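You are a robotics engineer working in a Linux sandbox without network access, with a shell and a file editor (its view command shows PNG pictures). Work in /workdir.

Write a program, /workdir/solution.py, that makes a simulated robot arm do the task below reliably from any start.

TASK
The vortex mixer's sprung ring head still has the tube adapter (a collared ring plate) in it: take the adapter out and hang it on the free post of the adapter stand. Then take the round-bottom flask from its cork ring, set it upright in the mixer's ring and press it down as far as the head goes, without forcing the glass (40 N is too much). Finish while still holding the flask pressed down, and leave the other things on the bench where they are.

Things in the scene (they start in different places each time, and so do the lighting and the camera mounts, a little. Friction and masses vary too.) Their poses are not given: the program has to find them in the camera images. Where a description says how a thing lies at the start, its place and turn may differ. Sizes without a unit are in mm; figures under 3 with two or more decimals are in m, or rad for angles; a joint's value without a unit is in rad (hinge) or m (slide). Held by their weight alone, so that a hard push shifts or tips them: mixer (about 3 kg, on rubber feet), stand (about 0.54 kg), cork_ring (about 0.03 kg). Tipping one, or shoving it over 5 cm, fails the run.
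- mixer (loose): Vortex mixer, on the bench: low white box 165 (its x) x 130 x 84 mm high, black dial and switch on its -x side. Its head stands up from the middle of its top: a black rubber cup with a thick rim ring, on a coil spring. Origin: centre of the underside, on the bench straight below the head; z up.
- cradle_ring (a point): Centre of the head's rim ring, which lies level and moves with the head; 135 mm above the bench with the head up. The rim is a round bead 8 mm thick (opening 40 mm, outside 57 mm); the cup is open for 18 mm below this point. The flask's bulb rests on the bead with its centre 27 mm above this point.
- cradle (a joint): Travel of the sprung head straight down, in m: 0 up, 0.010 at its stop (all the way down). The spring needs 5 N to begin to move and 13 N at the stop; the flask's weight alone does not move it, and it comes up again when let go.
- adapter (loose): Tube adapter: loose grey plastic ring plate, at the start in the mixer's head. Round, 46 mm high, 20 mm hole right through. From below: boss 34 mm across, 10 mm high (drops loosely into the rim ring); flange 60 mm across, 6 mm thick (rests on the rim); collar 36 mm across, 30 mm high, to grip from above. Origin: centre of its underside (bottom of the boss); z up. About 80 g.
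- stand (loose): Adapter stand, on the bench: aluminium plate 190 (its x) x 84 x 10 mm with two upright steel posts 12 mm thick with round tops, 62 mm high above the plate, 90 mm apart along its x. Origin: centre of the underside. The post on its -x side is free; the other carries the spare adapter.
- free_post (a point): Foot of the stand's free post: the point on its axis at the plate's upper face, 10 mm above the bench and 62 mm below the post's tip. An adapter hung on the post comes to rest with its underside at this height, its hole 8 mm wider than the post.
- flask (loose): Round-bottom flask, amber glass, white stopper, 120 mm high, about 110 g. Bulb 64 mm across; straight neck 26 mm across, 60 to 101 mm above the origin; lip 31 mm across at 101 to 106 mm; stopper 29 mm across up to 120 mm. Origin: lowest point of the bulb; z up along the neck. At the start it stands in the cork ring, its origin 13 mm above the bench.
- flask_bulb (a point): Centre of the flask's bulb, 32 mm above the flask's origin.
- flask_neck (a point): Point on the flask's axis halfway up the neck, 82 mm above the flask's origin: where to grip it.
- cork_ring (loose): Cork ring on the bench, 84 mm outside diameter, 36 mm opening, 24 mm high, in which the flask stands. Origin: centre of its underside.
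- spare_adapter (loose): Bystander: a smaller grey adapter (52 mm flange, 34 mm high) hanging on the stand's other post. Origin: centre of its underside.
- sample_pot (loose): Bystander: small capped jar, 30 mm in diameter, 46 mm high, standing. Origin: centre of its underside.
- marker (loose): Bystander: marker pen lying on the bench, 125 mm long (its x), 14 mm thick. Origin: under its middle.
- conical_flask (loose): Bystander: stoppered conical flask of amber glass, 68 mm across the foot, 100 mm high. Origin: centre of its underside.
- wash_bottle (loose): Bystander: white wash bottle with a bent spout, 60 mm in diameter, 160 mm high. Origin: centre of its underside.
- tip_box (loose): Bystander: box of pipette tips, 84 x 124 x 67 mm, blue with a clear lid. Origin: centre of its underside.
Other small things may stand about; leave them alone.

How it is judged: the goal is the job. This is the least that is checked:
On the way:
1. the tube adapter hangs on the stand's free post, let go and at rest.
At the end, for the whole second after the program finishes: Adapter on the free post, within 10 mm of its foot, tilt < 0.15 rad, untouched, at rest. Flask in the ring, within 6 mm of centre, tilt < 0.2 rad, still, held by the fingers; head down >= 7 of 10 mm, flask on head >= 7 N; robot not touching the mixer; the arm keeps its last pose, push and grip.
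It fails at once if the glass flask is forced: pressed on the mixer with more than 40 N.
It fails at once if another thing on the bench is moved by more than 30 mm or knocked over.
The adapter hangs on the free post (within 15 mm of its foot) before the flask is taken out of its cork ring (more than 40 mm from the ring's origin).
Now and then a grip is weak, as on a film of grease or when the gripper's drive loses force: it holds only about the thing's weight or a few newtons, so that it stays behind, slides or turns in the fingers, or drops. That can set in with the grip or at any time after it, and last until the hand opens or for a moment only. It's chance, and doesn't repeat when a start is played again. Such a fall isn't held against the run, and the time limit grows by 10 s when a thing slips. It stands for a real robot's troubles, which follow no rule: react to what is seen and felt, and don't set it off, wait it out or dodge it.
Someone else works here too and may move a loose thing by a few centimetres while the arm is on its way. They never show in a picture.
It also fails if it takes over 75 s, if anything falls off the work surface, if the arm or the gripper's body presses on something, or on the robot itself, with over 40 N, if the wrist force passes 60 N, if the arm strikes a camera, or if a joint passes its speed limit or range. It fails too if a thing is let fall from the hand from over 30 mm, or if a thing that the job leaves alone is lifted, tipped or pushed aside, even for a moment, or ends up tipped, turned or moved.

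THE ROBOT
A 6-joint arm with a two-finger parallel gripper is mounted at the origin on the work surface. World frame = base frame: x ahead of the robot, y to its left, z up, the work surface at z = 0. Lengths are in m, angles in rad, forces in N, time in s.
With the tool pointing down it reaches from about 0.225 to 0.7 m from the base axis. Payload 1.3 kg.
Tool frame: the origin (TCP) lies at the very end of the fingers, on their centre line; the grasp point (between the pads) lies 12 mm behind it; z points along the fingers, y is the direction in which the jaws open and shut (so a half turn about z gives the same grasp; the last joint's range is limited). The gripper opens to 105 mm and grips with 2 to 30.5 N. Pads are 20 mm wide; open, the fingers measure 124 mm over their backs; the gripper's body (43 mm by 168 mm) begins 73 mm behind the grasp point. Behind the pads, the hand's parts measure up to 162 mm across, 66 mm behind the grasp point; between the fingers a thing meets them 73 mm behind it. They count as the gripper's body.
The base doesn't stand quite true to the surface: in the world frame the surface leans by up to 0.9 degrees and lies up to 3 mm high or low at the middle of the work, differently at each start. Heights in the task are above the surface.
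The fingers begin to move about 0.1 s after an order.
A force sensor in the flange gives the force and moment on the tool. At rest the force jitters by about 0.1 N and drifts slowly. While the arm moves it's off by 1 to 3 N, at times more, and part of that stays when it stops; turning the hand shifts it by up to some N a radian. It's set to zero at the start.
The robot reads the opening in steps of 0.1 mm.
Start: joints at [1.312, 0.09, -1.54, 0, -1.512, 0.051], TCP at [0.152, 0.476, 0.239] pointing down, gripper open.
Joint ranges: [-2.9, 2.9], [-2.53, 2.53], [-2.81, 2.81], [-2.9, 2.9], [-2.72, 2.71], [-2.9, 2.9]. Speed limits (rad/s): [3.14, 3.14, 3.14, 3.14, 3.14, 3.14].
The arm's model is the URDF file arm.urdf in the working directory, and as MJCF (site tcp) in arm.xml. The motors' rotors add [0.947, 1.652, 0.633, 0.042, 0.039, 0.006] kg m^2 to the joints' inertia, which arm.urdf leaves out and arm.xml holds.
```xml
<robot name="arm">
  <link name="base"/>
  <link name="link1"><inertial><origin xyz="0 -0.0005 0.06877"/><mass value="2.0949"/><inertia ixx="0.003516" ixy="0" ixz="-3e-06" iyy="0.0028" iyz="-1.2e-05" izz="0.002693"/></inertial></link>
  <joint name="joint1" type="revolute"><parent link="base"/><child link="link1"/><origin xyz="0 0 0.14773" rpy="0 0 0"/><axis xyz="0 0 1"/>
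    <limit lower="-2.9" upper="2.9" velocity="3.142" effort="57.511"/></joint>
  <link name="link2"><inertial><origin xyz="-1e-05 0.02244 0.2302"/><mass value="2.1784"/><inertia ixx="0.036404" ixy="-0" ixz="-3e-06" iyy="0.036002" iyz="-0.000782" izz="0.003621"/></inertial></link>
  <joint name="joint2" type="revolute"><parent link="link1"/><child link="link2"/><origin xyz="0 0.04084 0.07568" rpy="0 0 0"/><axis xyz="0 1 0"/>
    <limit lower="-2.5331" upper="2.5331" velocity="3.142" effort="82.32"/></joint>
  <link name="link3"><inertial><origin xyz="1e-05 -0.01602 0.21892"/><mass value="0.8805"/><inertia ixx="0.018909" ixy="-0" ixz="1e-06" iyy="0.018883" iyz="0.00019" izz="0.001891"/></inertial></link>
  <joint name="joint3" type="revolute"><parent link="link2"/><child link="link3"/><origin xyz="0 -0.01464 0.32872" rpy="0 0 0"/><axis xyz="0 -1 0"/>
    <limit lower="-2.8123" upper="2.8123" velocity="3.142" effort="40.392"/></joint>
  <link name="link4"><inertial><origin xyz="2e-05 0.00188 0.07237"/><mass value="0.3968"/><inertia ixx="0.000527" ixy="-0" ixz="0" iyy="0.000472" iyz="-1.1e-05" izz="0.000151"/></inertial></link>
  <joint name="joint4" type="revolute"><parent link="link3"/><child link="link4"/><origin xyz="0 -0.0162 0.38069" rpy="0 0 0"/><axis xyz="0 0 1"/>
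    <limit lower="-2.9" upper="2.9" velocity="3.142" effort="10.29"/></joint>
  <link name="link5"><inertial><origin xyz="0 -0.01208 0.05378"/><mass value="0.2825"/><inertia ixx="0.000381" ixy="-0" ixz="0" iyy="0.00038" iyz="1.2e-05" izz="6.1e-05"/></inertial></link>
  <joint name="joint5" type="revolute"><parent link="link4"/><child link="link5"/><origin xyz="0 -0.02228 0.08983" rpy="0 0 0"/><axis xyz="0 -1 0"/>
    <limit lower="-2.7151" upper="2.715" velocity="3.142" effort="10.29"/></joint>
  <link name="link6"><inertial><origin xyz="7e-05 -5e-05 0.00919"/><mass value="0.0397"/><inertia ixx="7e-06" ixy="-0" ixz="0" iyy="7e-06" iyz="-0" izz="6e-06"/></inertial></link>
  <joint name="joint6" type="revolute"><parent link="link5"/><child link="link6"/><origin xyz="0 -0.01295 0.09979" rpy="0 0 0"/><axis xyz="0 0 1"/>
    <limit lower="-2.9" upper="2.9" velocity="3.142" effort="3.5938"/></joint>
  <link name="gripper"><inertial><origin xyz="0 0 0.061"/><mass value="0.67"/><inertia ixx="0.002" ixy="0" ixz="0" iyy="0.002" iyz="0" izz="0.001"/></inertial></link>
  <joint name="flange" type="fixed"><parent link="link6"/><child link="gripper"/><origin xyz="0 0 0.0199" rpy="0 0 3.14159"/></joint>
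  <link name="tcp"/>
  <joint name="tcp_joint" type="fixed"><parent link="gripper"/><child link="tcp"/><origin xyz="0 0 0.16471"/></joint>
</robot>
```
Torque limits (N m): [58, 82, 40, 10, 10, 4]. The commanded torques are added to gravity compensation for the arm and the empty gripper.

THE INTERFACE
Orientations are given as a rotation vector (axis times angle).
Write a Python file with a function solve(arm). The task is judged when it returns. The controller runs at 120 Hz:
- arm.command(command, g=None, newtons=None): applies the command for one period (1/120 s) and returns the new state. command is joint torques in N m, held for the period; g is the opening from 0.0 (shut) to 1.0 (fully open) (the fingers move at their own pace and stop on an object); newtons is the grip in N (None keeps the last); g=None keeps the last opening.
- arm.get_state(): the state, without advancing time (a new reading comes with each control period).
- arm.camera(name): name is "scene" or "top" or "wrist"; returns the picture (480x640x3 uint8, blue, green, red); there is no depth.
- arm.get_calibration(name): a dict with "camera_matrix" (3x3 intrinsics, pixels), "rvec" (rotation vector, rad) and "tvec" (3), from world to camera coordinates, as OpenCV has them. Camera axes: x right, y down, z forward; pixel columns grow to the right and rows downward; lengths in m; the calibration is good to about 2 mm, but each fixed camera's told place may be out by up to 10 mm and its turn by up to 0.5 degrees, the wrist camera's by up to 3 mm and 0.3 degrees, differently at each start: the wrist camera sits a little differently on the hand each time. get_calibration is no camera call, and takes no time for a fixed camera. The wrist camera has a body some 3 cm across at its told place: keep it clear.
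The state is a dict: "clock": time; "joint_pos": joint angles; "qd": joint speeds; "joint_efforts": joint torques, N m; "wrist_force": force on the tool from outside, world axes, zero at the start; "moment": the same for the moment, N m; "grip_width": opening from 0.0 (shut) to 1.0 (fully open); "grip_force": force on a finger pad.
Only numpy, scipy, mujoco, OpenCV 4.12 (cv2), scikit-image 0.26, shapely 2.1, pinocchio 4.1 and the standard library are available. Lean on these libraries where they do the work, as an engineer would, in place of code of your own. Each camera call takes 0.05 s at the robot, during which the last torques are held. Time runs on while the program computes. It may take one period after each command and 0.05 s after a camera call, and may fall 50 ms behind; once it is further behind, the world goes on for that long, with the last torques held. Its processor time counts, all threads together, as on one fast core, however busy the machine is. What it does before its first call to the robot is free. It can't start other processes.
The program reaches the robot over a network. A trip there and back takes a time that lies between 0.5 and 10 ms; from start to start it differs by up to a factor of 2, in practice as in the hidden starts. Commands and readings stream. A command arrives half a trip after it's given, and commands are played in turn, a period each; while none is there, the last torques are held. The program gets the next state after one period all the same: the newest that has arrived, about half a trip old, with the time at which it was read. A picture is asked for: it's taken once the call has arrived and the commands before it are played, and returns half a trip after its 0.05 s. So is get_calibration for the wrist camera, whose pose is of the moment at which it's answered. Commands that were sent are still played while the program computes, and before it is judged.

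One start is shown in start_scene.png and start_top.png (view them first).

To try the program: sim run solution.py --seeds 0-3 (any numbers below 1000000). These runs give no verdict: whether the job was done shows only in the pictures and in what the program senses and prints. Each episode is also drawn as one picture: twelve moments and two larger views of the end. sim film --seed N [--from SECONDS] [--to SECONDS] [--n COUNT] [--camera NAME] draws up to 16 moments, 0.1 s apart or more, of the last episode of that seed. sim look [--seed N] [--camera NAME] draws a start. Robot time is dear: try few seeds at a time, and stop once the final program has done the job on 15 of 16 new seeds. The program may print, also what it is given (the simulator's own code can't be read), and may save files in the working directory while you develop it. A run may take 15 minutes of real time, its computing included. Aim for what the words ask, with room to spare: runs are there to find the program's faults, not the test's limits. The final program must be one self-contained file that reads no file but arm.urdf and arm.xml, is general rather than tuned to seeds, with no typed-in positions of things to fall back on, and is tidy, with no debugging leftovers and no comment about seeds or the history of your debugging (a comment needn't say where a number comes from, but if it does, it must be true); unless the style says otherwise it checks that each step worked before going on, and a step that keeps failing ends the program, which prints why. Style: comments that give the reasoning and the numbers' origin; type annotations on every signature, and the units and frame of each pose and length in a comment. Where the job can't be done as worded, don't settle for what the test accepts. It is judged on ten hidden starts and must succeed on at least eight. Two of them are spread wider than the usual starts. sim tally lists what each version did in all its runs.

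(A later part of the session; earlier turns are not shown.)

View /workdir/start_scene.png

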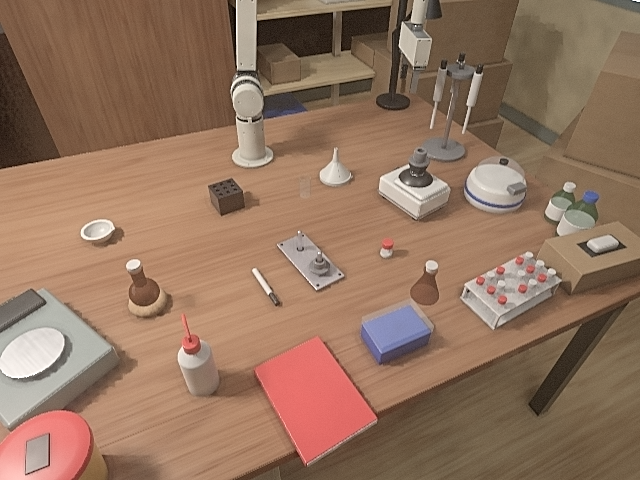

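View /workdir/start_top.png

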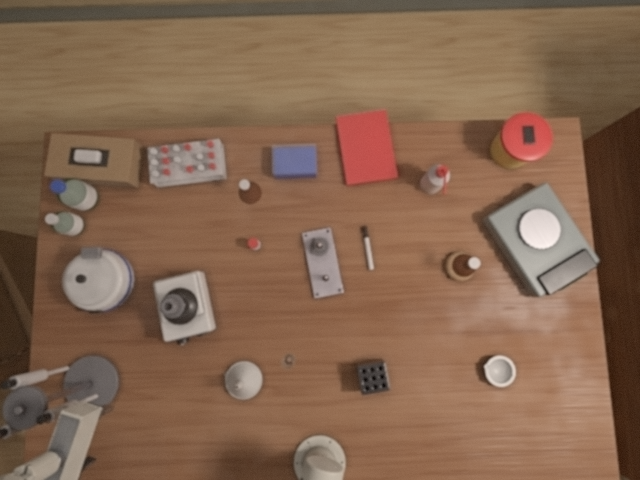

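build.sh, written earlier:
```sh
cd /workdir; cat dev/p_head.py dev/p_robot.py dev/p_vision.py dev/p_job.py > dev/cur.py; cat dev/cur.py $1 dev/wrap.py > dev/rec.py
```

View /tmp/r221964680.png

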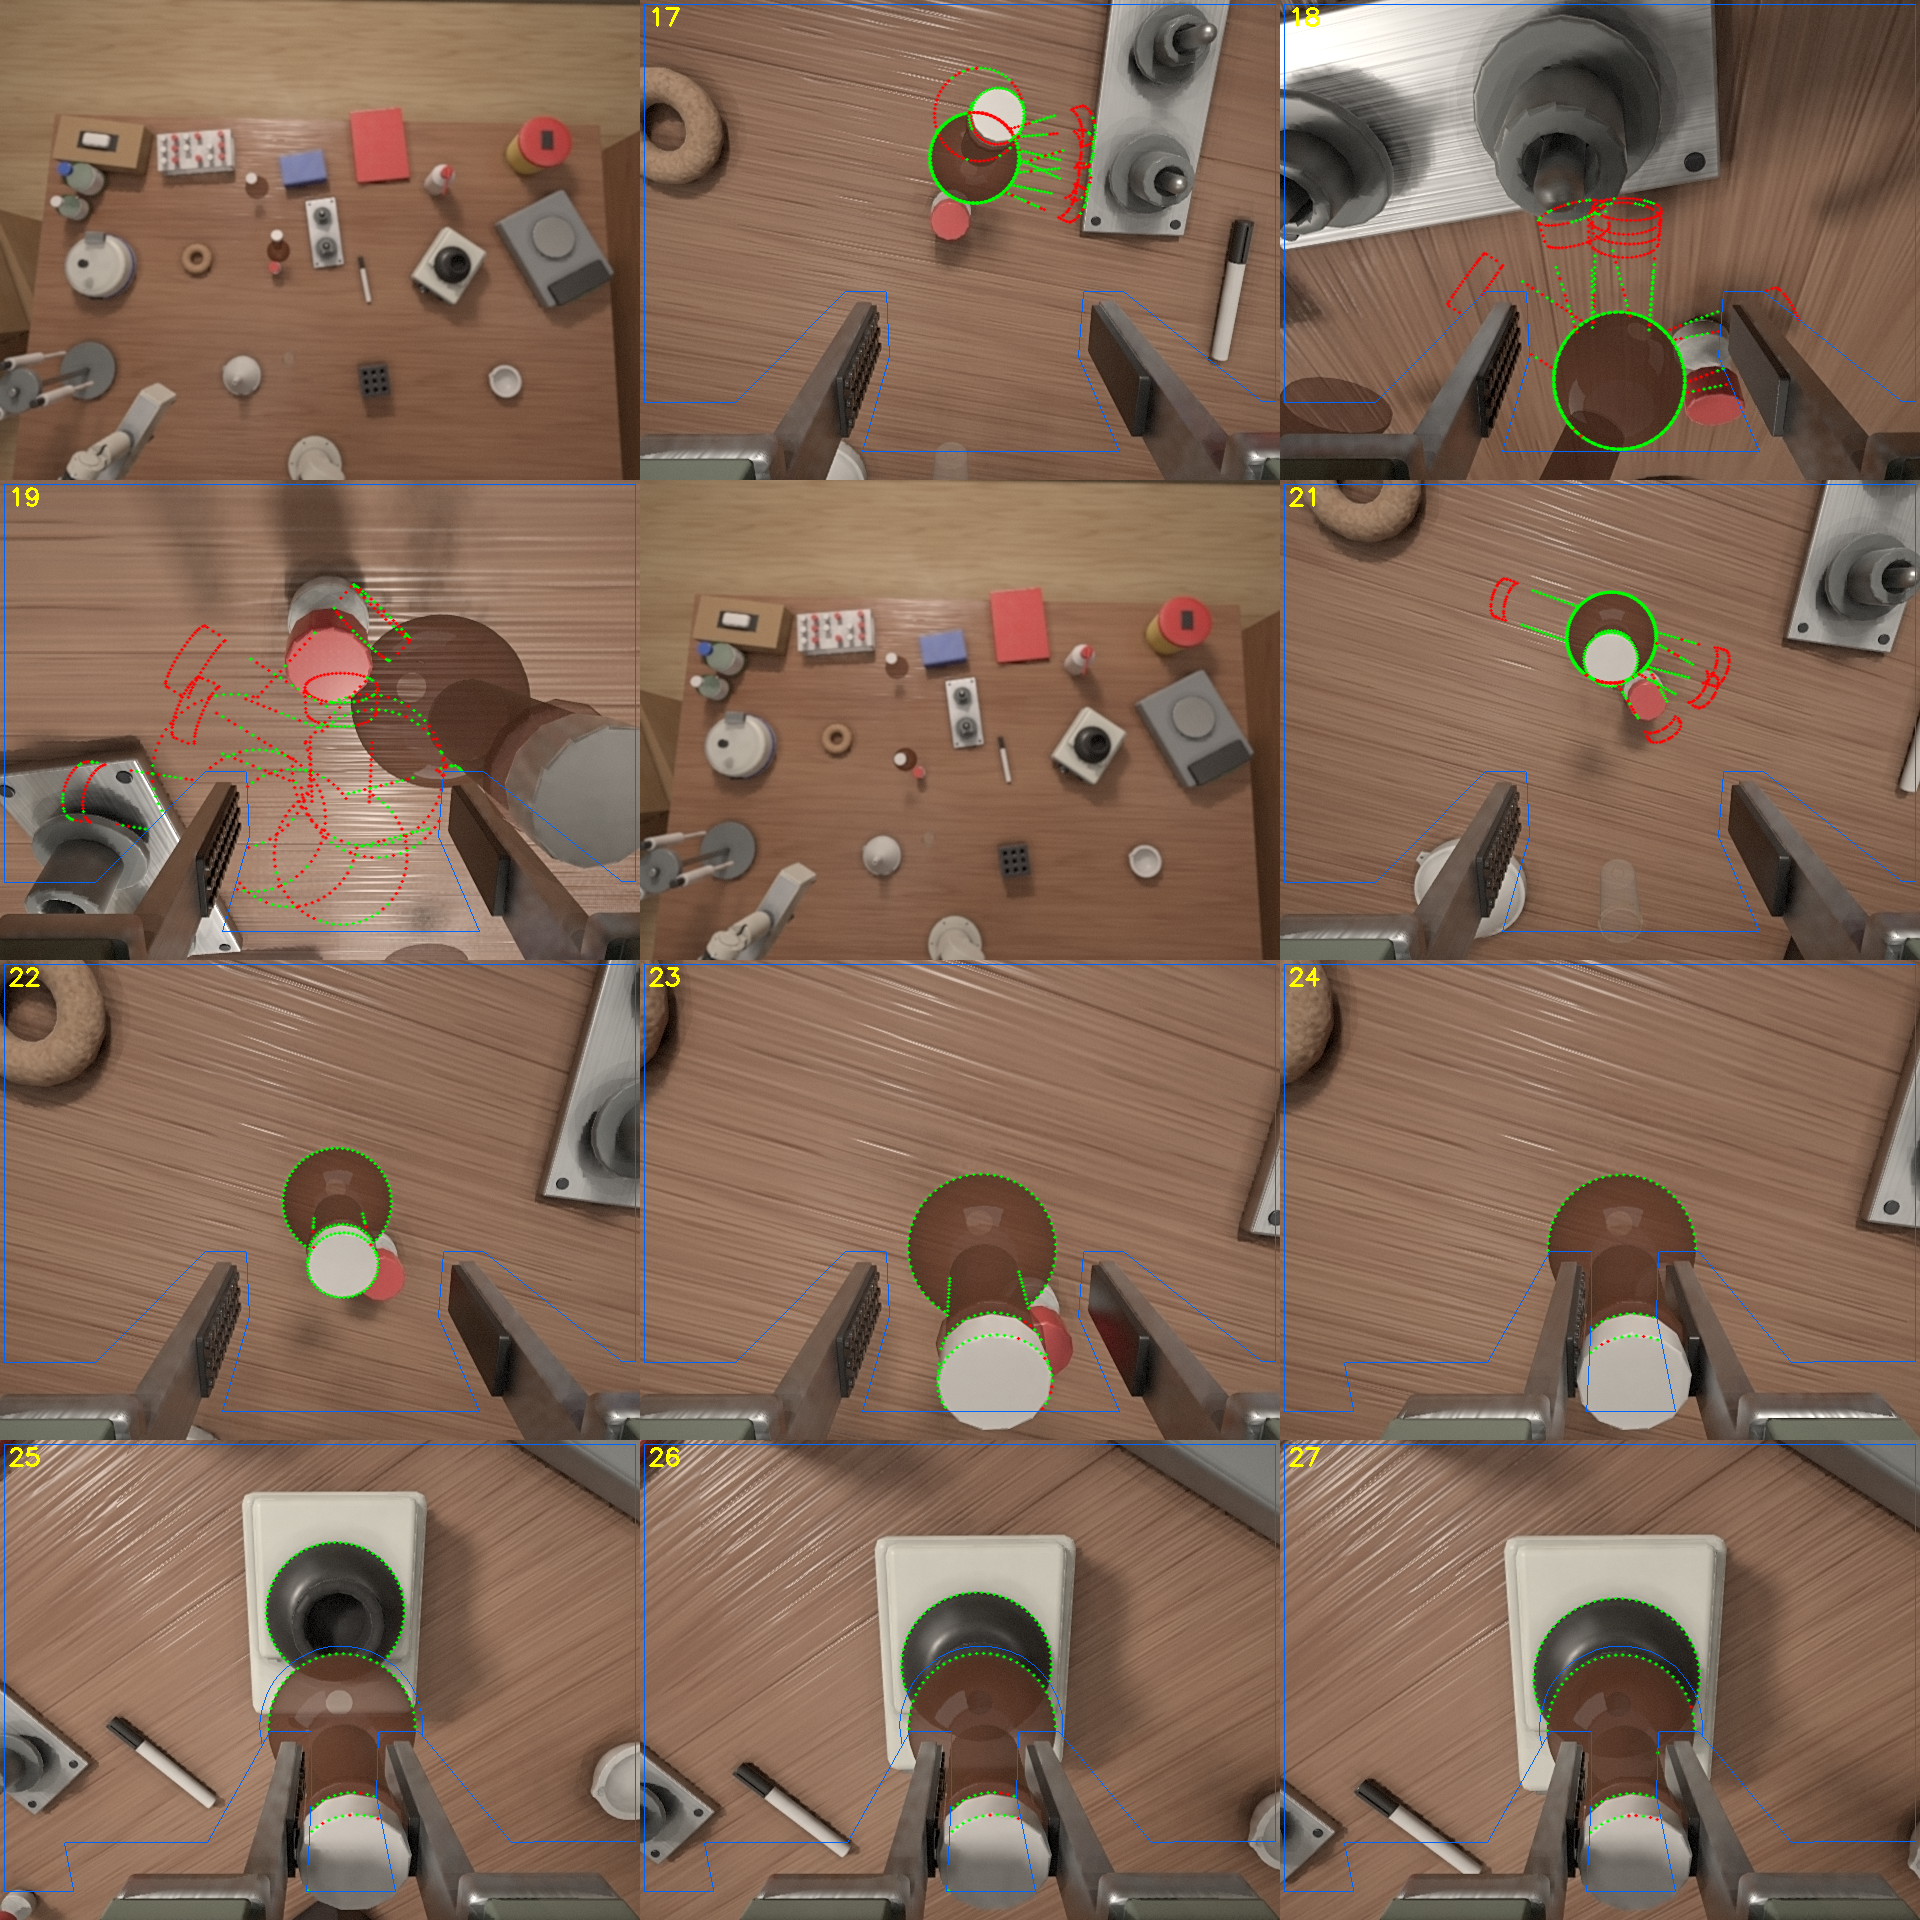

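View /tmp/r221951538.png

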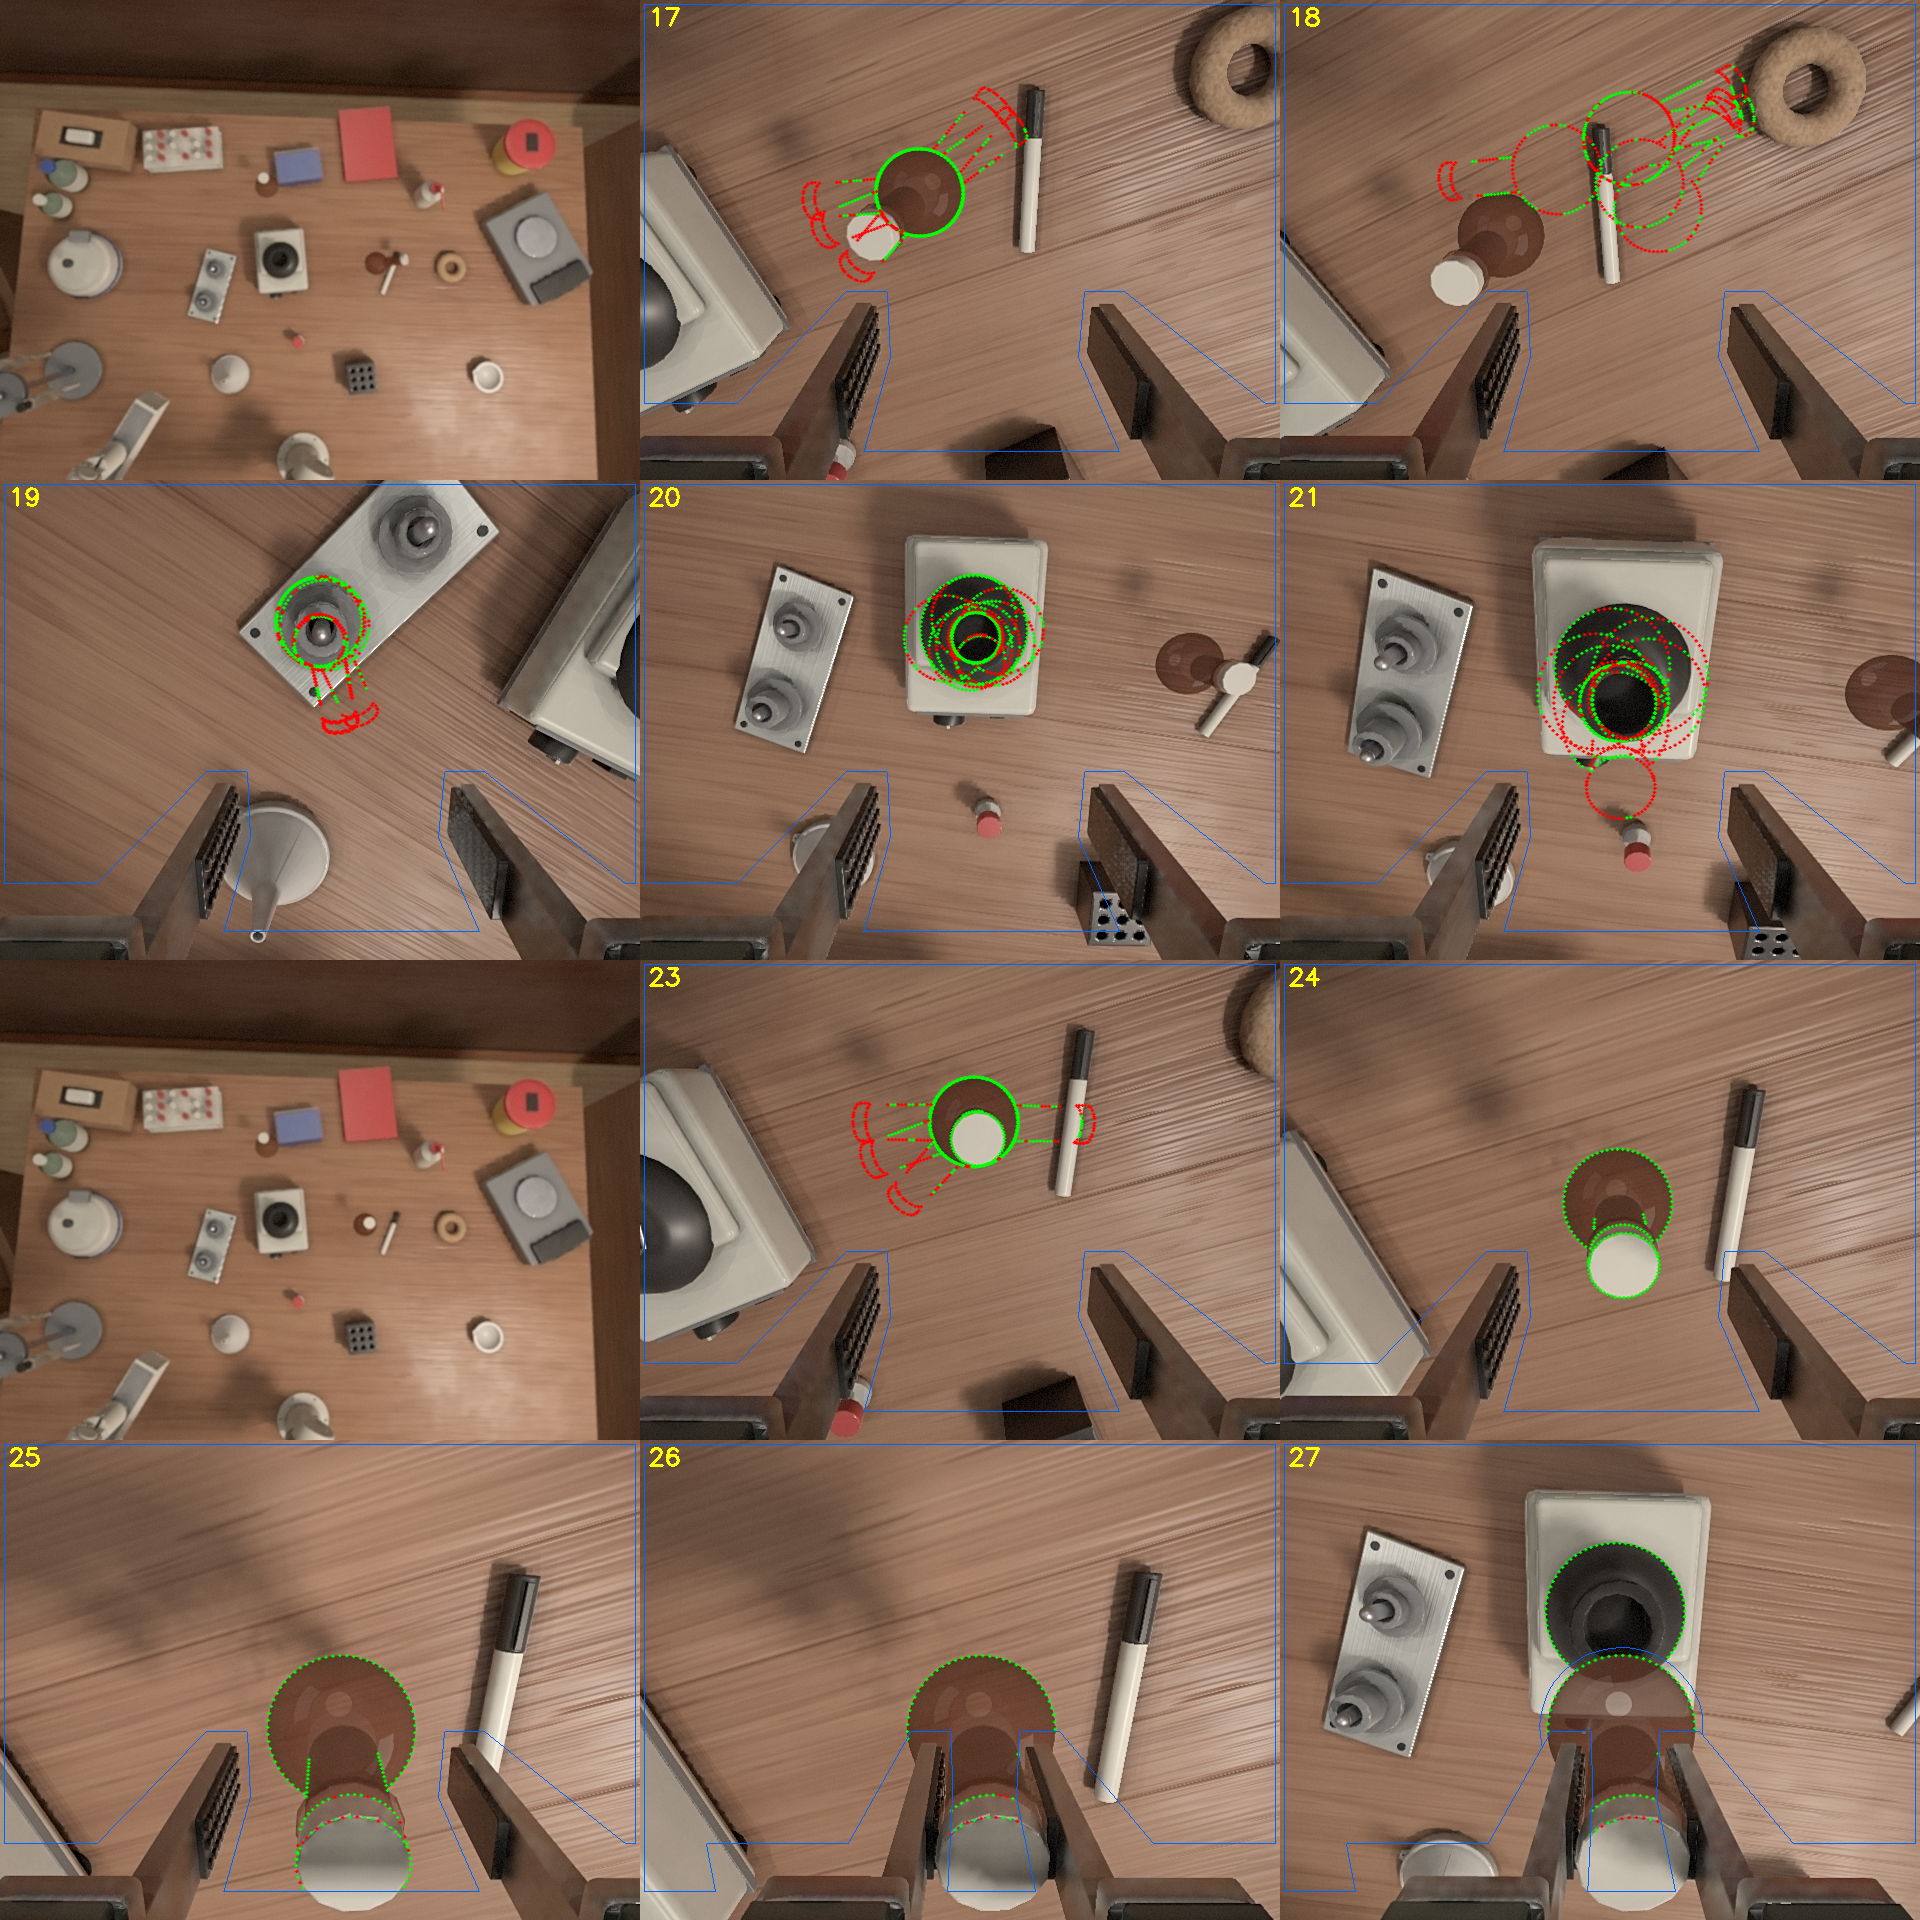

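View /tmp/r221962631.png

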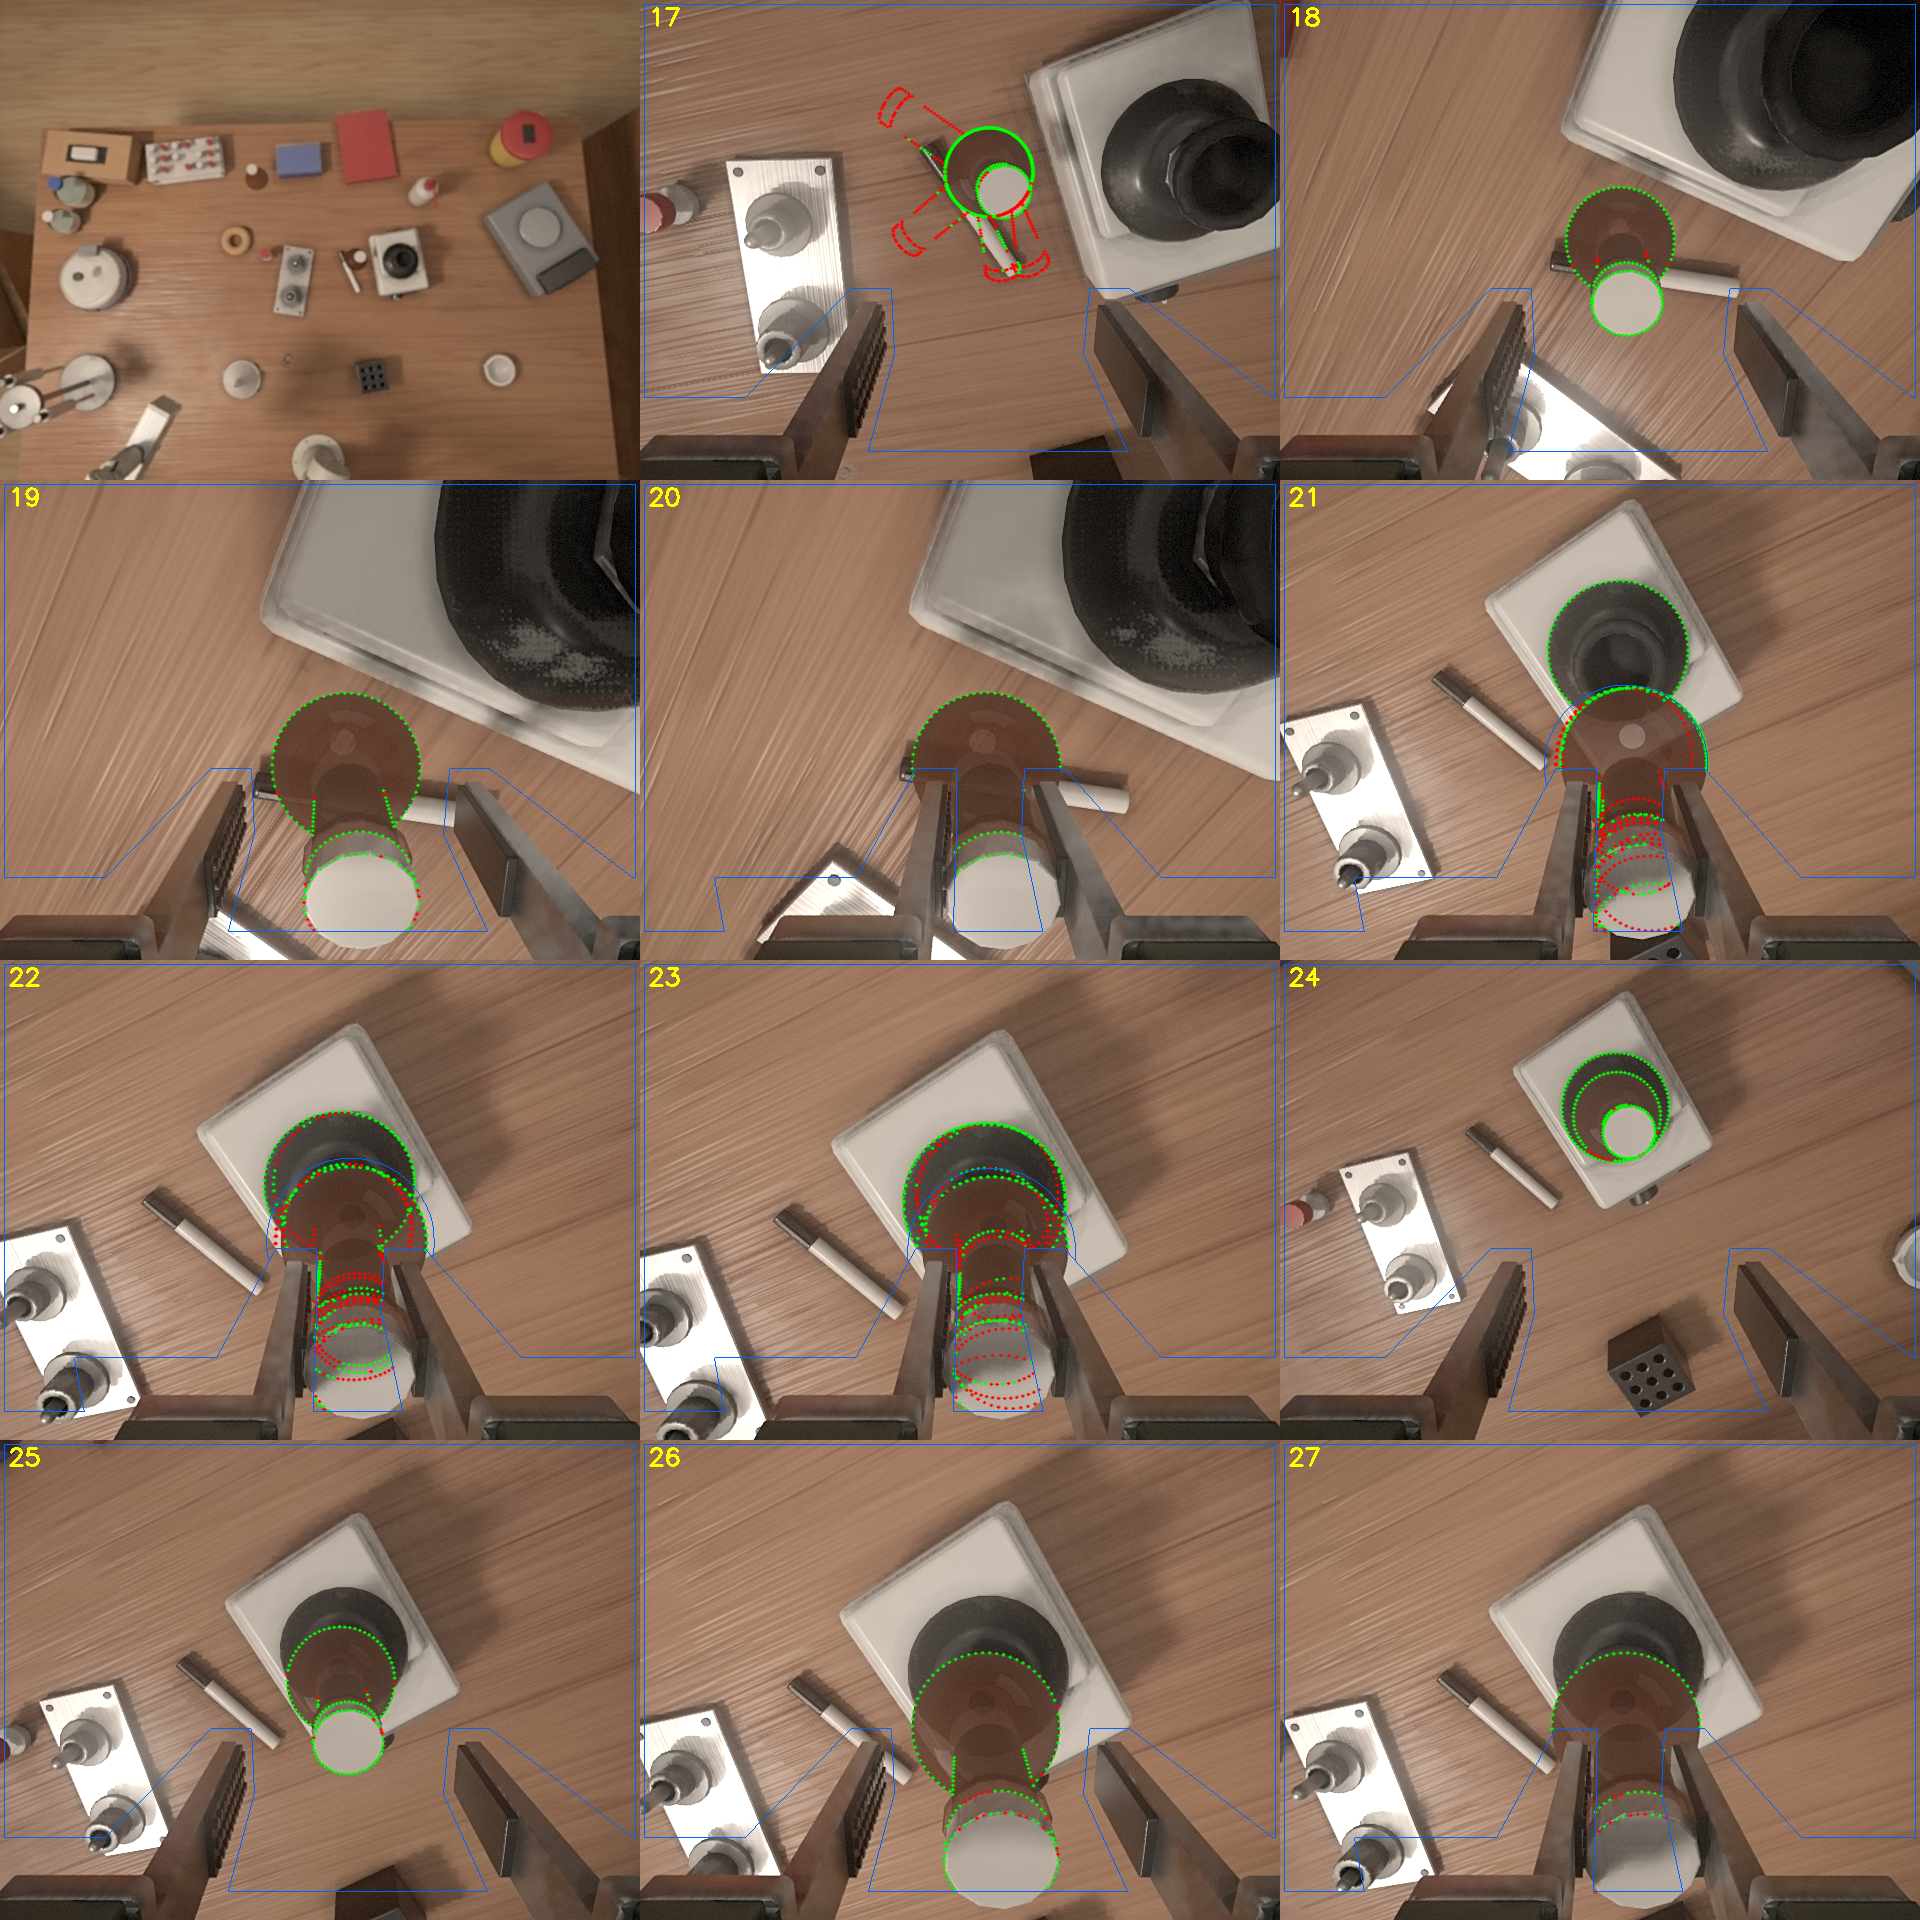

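```bash
cd /workdir; cat > /tmp/a.py <<'E'
import sys,pickle,glob,time; sys.path.insert(0,'dev')
from show import *
R=pickle.load(open('data/r221962631.pkl','rb')); L=np.array(R['log'])
np.set_printoptions(precision=2)
for r in L[(L[:,0]>32)&(L[:,0]<42.5)][::16]: print('%.2f'%r[0],'%.1f %.1f'%(r[-2]*105,r[-1]),r[19:22],end=' | ')
ims=[cv2.resize(R['views'][i][0][180:480,200:500],None,fx=2,fy=2,interpolation=cv2.INTER_CUBIC) for i in (20,21,22)]
v=getview(R,21); v.mask_hand(.03); f=[f for f in R['fits'] if f['v'][-1]==21][0]
for dz in (0,.005,.01,.015):
    r=fit([v],FLASK,Pose(*f['guess']).shifted(-dz*UP),np.diag([.005,.005,.005,.05,.05,0]),reach=14); h=v.carrier.inverse()@r.pose; print('\n',r.support,h.p*1e3,h.R[:,2],h.along(.11)*1e3)
sheet(ims)
for z,rr in ((.117,.007),(.032,.026)):
  out=[]
  for fn in glob.glob('data/r22*.pkl'):
    R=pickle.load(open(fn,'rb'))
    for f in R['fits']:
        if f['shape']=='FLASK' and f['support']>.8:
            v=getview(R,f['v'][-1]); p=Pose(*f['pose']); P=p.to_parent(circle(z,rr,NEUTRAL).points); ok=f['clear'][tuple(np.clip(v.project(P).round().astype(int)[:,::-1],0,[479,639]).T)]>0
            if ok.any(): out.append(np.median(v.sample(v.warmth,P[ok]))/v.wood_warmth)
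  print(z,np.sort(out)[:6],np.sort(out)[-6:],np.median(out),len(out))
E
python /tmp/a.py
```

View /tmp/m.png

```text
32.01 75.0 0.0 [-3.9  -1.18 -0.69] | 32.14 68.7 0.0 [-3.74 -0.98 -0.91] | 32.27 41.1 0.0 [-3.66 -1.04 -1.19] | 32.41 28.8 30.0 [-4.1  -1.15 -0.93] | 32.54 28.8 30.0 [-5.15  0.09 -2.3 ] | 32.67 28.8 30.0 [-4.24 -0.79 -2.97] | 32.87 28.8 30.0 [-3.33 -1.13 -2.44] | 33.00 28.8 30.0 [-3.26 -0.64 -2.03] | 33.13 28.8 30.0 [-3.51 -2.2  -3.47] | 33.27 28.8 30.0 [-3.86  0.21 -3.24] | 33.40 28.8 30.0 [-4.8  -0.59 -1.8 ] | 33.53 28.8 30.0 [-3.91 -1.69 -2.03] | 33.67 28.8 30.0 [-2.95 -0.47 -1.62] | 33.80 28.8 30.0 [-4.16 -1.2  -1.65] | 33.93 28.8 30.0 [-3.6  -1.3  -0.92] | 34.07 28.8 30.0 [-2.72  0.29 -0.59] | 34.20 28.8 30.0 [-3.04  0.01 -1.37] | 34.33 29.2 14.3 [-2.52 -3.   -2.39] | 34.47 28.9 30.1 [-2.64 -2.11 -2.68] | 34.60 28.8 30.0 [-2.71 -1.89 -1.87] | 34.73 28.8 30.0 [-2.18 -1.08 -1.64] | 35.42 28.8 30.0 [-4.17 -0.95 -1.28] | 35.55 28.8 30.0 [-3.77 -2.08 -4.21] | 35.68 28.8 30.0 [-2.72 -1.38 -1.08] | 35.82 28.8 30.0 [-3.55 -1.28 -1.63] | 36.42 28.8 30.0 [-2.52 -2.35 -0.52] | 36.55 28.8 30.0 [-2.92 -0.88  2.46] | 36.68 28.8 30.0 [-2.6  -1.32  4.33] | 36.82 28.8 30.0 [-2.54 -2.03  5.51] | 36.95 28.8 30.0 [-2.3  -1.29  6.44] | 37.08 28.8 30.0 [-2.51 -0.86  8.67] | 37.22 28.8 30.0 [-2.   -1.7   9.94] | 37.35 28.8 30.0 [-2.05 -0.77 12.26] | 37.48 28.8 30.0 [-0.99 -0.35 17.09] | 37.62 28.8 30.0 [-0.67  0.11 21.76] | 37.75 28.9 30.0 [-0.1   1.21 26.28] | 37.88 28.8 30.0 [-0.97  0.63 19.44] | 38.02 28.8 30.0 [-0.96 -0.1  18.85] | 38.15 28.8 30.0 [-1.31  0.62 18.34] | 38.28 28.8 30.0 [-1.54  0.41 18.42] | 38.42 28.8 30.0 [-1.73  0.09 18.24] | 38.55 28.8 30.0 [-1.65  0.17 18.12] | 38.68 28.8 30.0 [-1.34  0.15 18.34] | 38.82 28.9 30.0 [-1.72  0.26 21.81] | 38.95 28.9 30.0 [-1.14  1.11 26.68] | 39.08 28.9 30.0 [-1.59  0.72 20.08] | 39.22 28.9 30.0 [-1.61  0.5  19.45] | 39.35 28.9 30.0 [-1.47  0.78 19.49] | 39.48 28.9 30.0 [-1.54  0.61 19.33] | 39.62 28.9 30.0 [-1.71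  0.46 19.24] | 39.75 28.9 30.0 [-1.7   0.5  19.45] | 39.88 28.9 30.0 [-2.23  0.66 20.19] | 40.02 28.9 30.0 [-2.17  1.07 22.86] | 40.15 28.9 30.0 [-2.56  0.2  21.  ] | 40.28 28.9 30.0 [-2.71  0.01 20.06] | 40.42 28.9 30.0 [-3.03  0.52 20.03] | 41.08 28.9 30.0 [-2.55  0.18 20.11] | 41.22 28.9 30.0 [-2.54 -1.03 12.1 ] | 41.35 28.8 30.0 [-3.52 -1.12  7.85] | 41.48 28.8 30.0 [-3.3  -1.17  7.52] | 41.62 31.5 0.3 [-2.14 -0.52 -1.14] | 41.75 57.2 0.0 [-3.52 -1.33 -0.63] | 41.88 73.8 0.0 [-3.21 -1.41 -0.66] | 42.02 74.9 0.0 [-3.39 -1.48 -0.71] | 42.15 75.0 0.0 [-4.22 -0.89  0.3 ] | 42.28 75.0 0.0 [-2.18 -1.87 -1.05] | 42.42 75.0 0.0 [-1.48  0.82 -3.16] | 
 0.8421052631578947 [ 2.7   4.64 71.94] [-0.02 -0.04 -1.  ] [  0.08  -0.1  -37.92]

 0.8552631578947368 [ 2.69  4.65 71.97] [-0.02 -0.04 -1.  ] [  0.06  -0.1  -37.89]

 0.7027027027027027 [ 2.04  5.21 66.93] [ 0.03 -0.05 -1.  ] [  5.03  -0.54 -42.88]

 0.6585365853658537 [-0.15  4.93 72.95] [ 0.06 -0.05 -1.  ] [  6.34  -0.23 -36.74]
0.117 [0.19 0.19 0.19 0.19 0.19 0.19] [0.35 0.35 0.35 0.35 0.36 0.36] 0.24055663 132
0.032 [0.99 1.13 1.17 1.19 1.19 1.19] [1.67 1.68 1.89 1.9  1.97 1.97] 1.4139289 133
```

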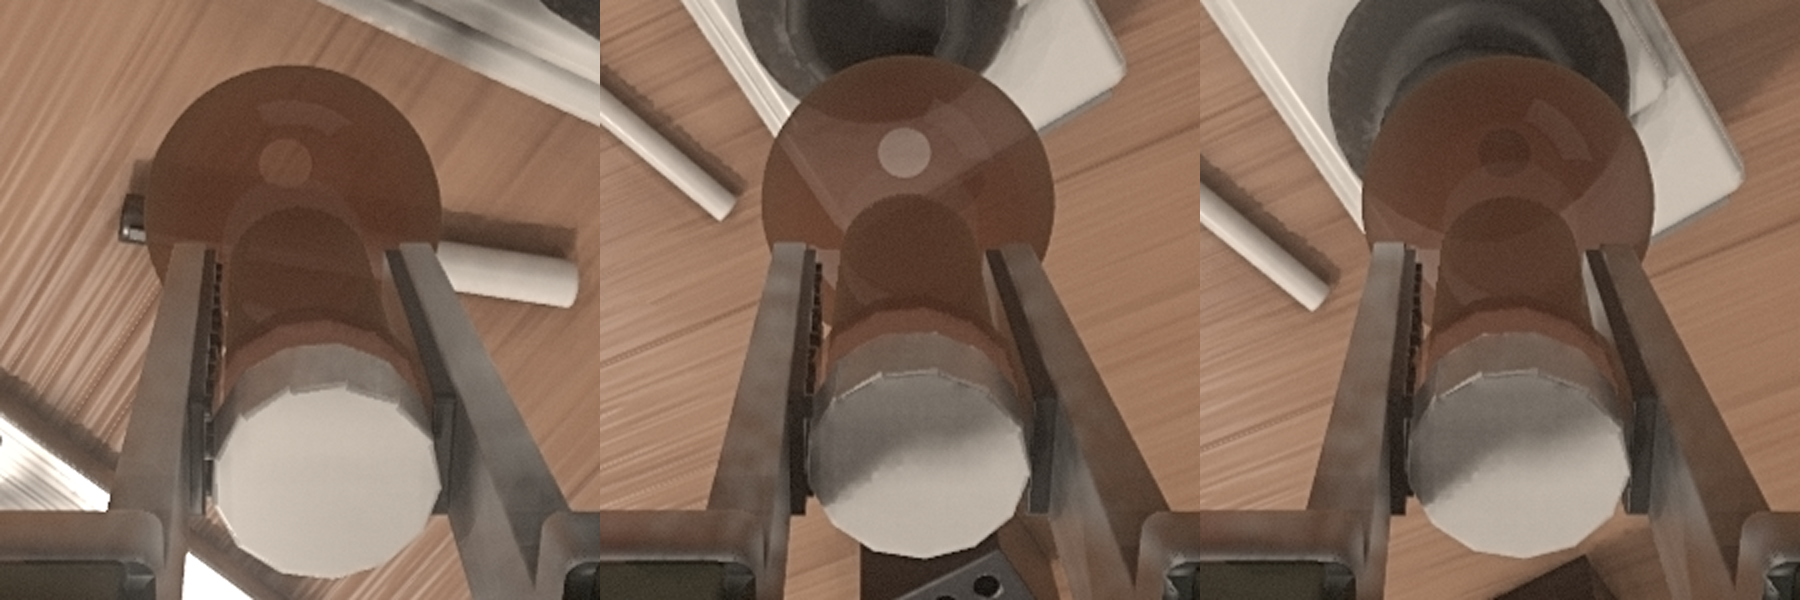

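```bash
cd /workdir; PYTHONPATH=dev python - <<'E'
from ed import *
sub(V,'''    profile: Sequence[tuple[float, float]] = ()    # (z, radius) in m, for what it hides
''','''    profile: Sequence[tuple[float, float]] = ()    # (z, radius) in m, for what it hides
    # Rings inside it, as (z, radius) in m and whether they look warm (amber) or not (white).
    tints: Sequence[tuple[float, float, bool]] = ()
''')
sub(V,"FLASK = Shape(flask_edges, 0.64,","FLASK = Shape(flask_edges, 0.64, tints=[(0.117, 0.007, False), (BULB_RADIUS, 0.026, True)],")
sub(V,'''    close &= abs(pose.p[2] - guess.p[2]) < 0.016     # m; further off it is a look-alike
''','''    # Look-alikes can supply edges too, but not the right height and colours as well. The
    # stopper measures up to 0.4 of the wood's warmth, the bulb 1.0 or more.
    close &= abs(pose.p[2] - guess.p[2]) < 0.016
    for z, radius, warm in shape.tints:
        warmth = views[-1].sample(views[-1].warmth, pose.to_parent(circle(z, radius, AMBER).points))
        close &= (np.median(warmth) > 0.65 * views[-1].wood_warmth) == warm
''')
sub(J,"HELD_DOUBT = np.diag([0.003, 0.001, 0.003, 0.004, 0.03, 0.0])         # tool axes: pads fix the rest","HELD_DOUBT = np.diag([0.003, 0.003, 0.003, 0.03, 0.03, 0.03])")
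sub(J,'''        guess, doubt = tool @ self.in_hand, block_diag(tool.R, tool.R) @ HELD_DOUBT
        found = fit([view], item.shape, guess, doubt)
''','''        guess = tool @ self.in_hand
        found = fit([view], item.shape, guess, HELD_DOUBT)
''')
between(J,"            guesses = [guess.shifted(-slide","            found = other if",'''            # Sliding is up or down; swinging is mostly about the line between the pads.
            turns = [tool.R @ [x, y, 0.0] for x, y in ((0, 0), (0.08, 0), (-0.08, 0), (0, 0.1),
                                                       (0, -0.1), (0, 0.25), (0, -0.25))]
            guesses = [guess.shifted(-slide * UP).swung(turn, guess.along(item.height - 0.01))
                       for slide in np.arange(-0.012, 0.045, 0.006) for turn in turns]
            other = search(view, item.shape, guesses, 0.005, HELD_DOUBT)
''')
between(J,"    lying_tilt: float","\n    def grip(",'''    # How it may be found after a fall: tilt of its axis (rad), height of `pivot` (m).
    falls: tuple[tuple[float, float], ...]
''')
between(J,"    def leaning(","# ------",'''    def leaning(self, home: Pose, tilt: float) -> list[Pose]:
        """World poses leaning from `home` by `tilt` (rad) all round, about 0.26 rad apart."""
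        count = max(1, round(24 * np.sin(tilt)))
        return [home.swung(tilt * heading(2 * np.pi * k / count), home.along(self.pivot))
                for k in range(count)]

    def fallen(self, point: Array) -> list[Pose]:
        """World poses that it may have after a fall onto the surface at `point` (m, world)."""
        return [pose for tilt, height in self.falls
                for pose in self.leaning(upright(point + (height - self.pivot) * UP), tilt)]


# The fingertips stop 5 mm above the adapter's flange, and 12 mm past the flask's grip point.
# The adapter lands upright, or on the edges of flange and collar, whose radii give the tilt
# and height. The flask is bottom-heavy: it rocks on its bulb and ends up standing.
TUBE_ADAPTER = Item("adapter", ADAPTER, ("ring", "post"), ADAPTER_HEIGHT, COLLAR_WIDTH,
                    tips=0.021, waist=0.033, seat=ADAPTER_SEAT, pivot=0.016,
                    falls=((0.0, 0.016), (1.95, 0.028)))
ROUND_FLASK = Item("flask", FLASK, ("cork", "ring"), FLASK_HEIGHT, STOPPER_WIDTH,
                   tips=0.070, waist=0.082, seat=FLASK_SEAT, pivot=BULB_RADIUS,
                   falls=tuple((tilt, BULB_RADIUS) for tilt in (0.0, 0.2, 0.42, 0.66, 0.9)))


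''')
sub(V,"NECK_WIDTH = 0.026           # m\n","NECK_WIDTH = 0.026           # m\nSTOPPER_WIDTH = 0.029        # m; the pads reach up past the neck, and close on this\n")
sub(J,"    width: float             # m, where it is gripped; the pads sink in by about 1 mm","    width: float             # m, between the pads when it is gripped")
sub(J,"guesses = [guess, *item.leaning(guess, (0.25, 0.55), 8)]","guesses = [pose for tilt in (0.0, 0.25, 0.5) for pose in item.leaning(guess, tilt)]")
between(J,"        view = self.look_down_on(point)\n","    def place(",'''        view = self.look_down_on(point + (item.height - 0.02) * UP)
        guesses = [pose for z in floors for pose in item.fallen(at_height(point, z))]
        poses = [self.believe(item, search(view, item.shape, guesses, 0.045, LOOSE_DOUBT))]
        # It may still be rolling or rocking, the flask for some 15 s. Three looks must agree,
        # since two might straddle the end of a swing.
        deadline = self.robot.clock + 18.0
        while len(poses) < 3 or np.ptp([p.along(item.height) for p in poses[-3:]], axis=0).max() > 0.005:
            if self.robot.clock > deadline:
                raise Setback(f"the {item.name} does not come to rest")
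            self.robot.hold(0.15)
            view = self.look()
            found = fit([view], item.shape, poses[-1], LOOSE_DOUBT)
            if found.support < item.shape.trust + 0.1:
                centre = poses[-1].along(item.pivot)
                guesses = [pose for z in floors for pose in item.fallen(at_height(centre, z))]
                found = search(view, item.shape, guesses, 0.045, LOOSE_DOUBT)
            poses.append(self.believe(item, found))
        return poses[-1]

''')
sub(J,'''                yaws = self.by_clearance(tips, yaws, (-0.015, 0.015), (0.04, 0.055), tips[2])
''','''                ys = (0.04, 0.055) if tips[2] > 0.075 else (0.04, 0.055, 0.08)   # and the body too
                yaws = self.by_clearance(tips, yaws, (-0.015, 0.015), ys, tips[2])
''')
sub(J,'''        for grasp in grasps:
            with suppress(Setback):
''','''        for grasp in (grasp for grasp in grasps if self.has_room(item, grasp)):
            with suppress(Setback):          # with a little of joint 6's range left either way
''')
sub(J,'''raise Setback(f"the {item.name} is out of the hand's reach")''','''raise Setback(f"the hand cannot get at the {item.name}")''')
sub(J,'''    # ----- picking up''','''    def has_room(self, item: Item, tool: Pose) -> bool:
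        """Whether the hand at the world pose `tool` keeps its camera, the corners of its body
        and its open fingers off the mixer, the posts and a flask that is not the `item`."""
        corners = [(x, y, -0.078) for x in (-0.022, 0.022) for y in (-0.084, 0.0, 0.084)]
        fingers = [(0.0, y, 0.0) for y in (-0.048, 0.048)]
        points = np.vstack([tool.to_parent(np.array(corners + fingers)),
                            (tool @ self.mount).p - 0.015 * UP])
        # Upright cylinders as (foot, radius, height) in m; the mixer's turn is not known,
        # so its housing counts with its half width.
        bodies = [(self.mixer.p, 0.065, DOME_HEIGHT), (self.mixer.p, 0.029, 0.139),
                  *((self.stand.to_parent(POST_FOOT * [s, 1, 1]), 0.006, POST_HEIGHT) for s in (1, -1))]
        if item is not ROUND_FLASK:
            bodies += [(self.cork.p, BULB_RADIUS, 2 * BULB_RADIUS), (self.cork.p, 0.016, FLASK_HEIGHT)]
        return not any(level_distance(point, foot) < radius + 0.01 and point[2] < foot[2] + height
                       for point in points for foot, radius, height in bodies)

    # ----- picking up''')
E
sh dev/build.sh dev/inj.py; for s in $(seq 40 139); do f=$(sim look --seed $s --camera top | awk '{print $2}'); mv $f data/look/top_$s.png; done
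cat > dev/coarse2.py <<'E'
import sys,pickle,glob,time; sys.path.insert(0,'dev')
from show import *
c=pickle.load(open(sorted(glob.glob('data/p0*'))[0],'rb'))['top'][0]
cam=Pose(c['tvec'],rotation(c['rvec'])).inverse()
b0=Plan.best; rec=[]
def best(s,score,z):
    p,cell=b0(s,score,z); sc=np.where(s.allowed&(np.hypot(s.x-p[0],s.y-p[1])>.08),score,-9); rec.append((score[cell],sc.max())); return p,cell
Plan.best=best; rows=[];ims=[]
for k in range(140):
    v=View(cv2.imread(f'data/look/top_{k}.png'),c['camera_matrix'],upright(np.zeros(3)),cam); P=Plan(v,np.array([0,-.75]),np.array([.9,.75]),.003); rec.clear()
    m=P.find_mixer(); f=P.find_flask(); s=P.facing_spare(P.find_plate(np.arange(24)*np.pi/24))
    L=lambda x,r: v.sample(v.light,s.to_parent(circle(.014,r,DARK).points+[x,0,0])); bare=np.median(L(0,.01))
    d=[np.median(abs(L(x,.018)-bare)) for x in (.045,-.045)]
    rows.append([k,*[b/a for a,b in rec],d[0],d[1],bearing(s.R[:,0]),*m.p[:2],*f.p[:2],*s.p[:2]])
r=np.array(rows); np.set_printoptions(precision=2)
for j,n in ((1,'mixer'),(2,'flask'),(3,'stand')): print(n,r[np.argsort(-r[:,j])[:5]][:,[0,j]].tolist())
print(r[np.argsort(r[:,4]-r[:,5])[:6]][:,[0,4,5,6]]); print(r[:,6:].min(0),r[:,6:].max(0)); print([np.hypot(r[:,j],r[:,j+1]).max() for j in (7,9,11)])
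E
python dev/coarse2.py
```

```text
mixer [[12.0, 0.3718140721321106], [31.0, 0.3265713155269623], [28.0, 0.3073686361312866], [49.0, 0.2992517948150635], [115.0, 0.29920312762260437]]
flask [[37.0, 0.9679217338562012], [130.0, 0.874855101108551], [111.0, 0.8717414140701294], [30.0, 0.8451730608940125], [67.0, 0.8004656434059143]]
stand [[32.0, 0.8895794153213501], [70.0, 0.8100597858428955], [108.0, 0.8062053918838501], [68.0, 0.7953725457191467], [60.0, 0.7889271974563599]]
[[ 27.     0.12   0.05   0.13]
 [117.     0.19   0.06  -0.26]
 [131.     0.2    0.08   0.  ]
 [ 18.     0.22   0.03   0.26]
 [ 60.     0.48   0.25   3.14]
 [ 90.     0.32   0.08   0.  ]]
[-0.79  0.38 -0.44  0.4  -0.42  0.4  -0.42] [3.14 0.68 0.41 0.75 0.41 0.69 0.42]
[np.float64(0.7286110073283274), np.float64(0.7575519784146828), np.float64(0.758501812786232)]
```

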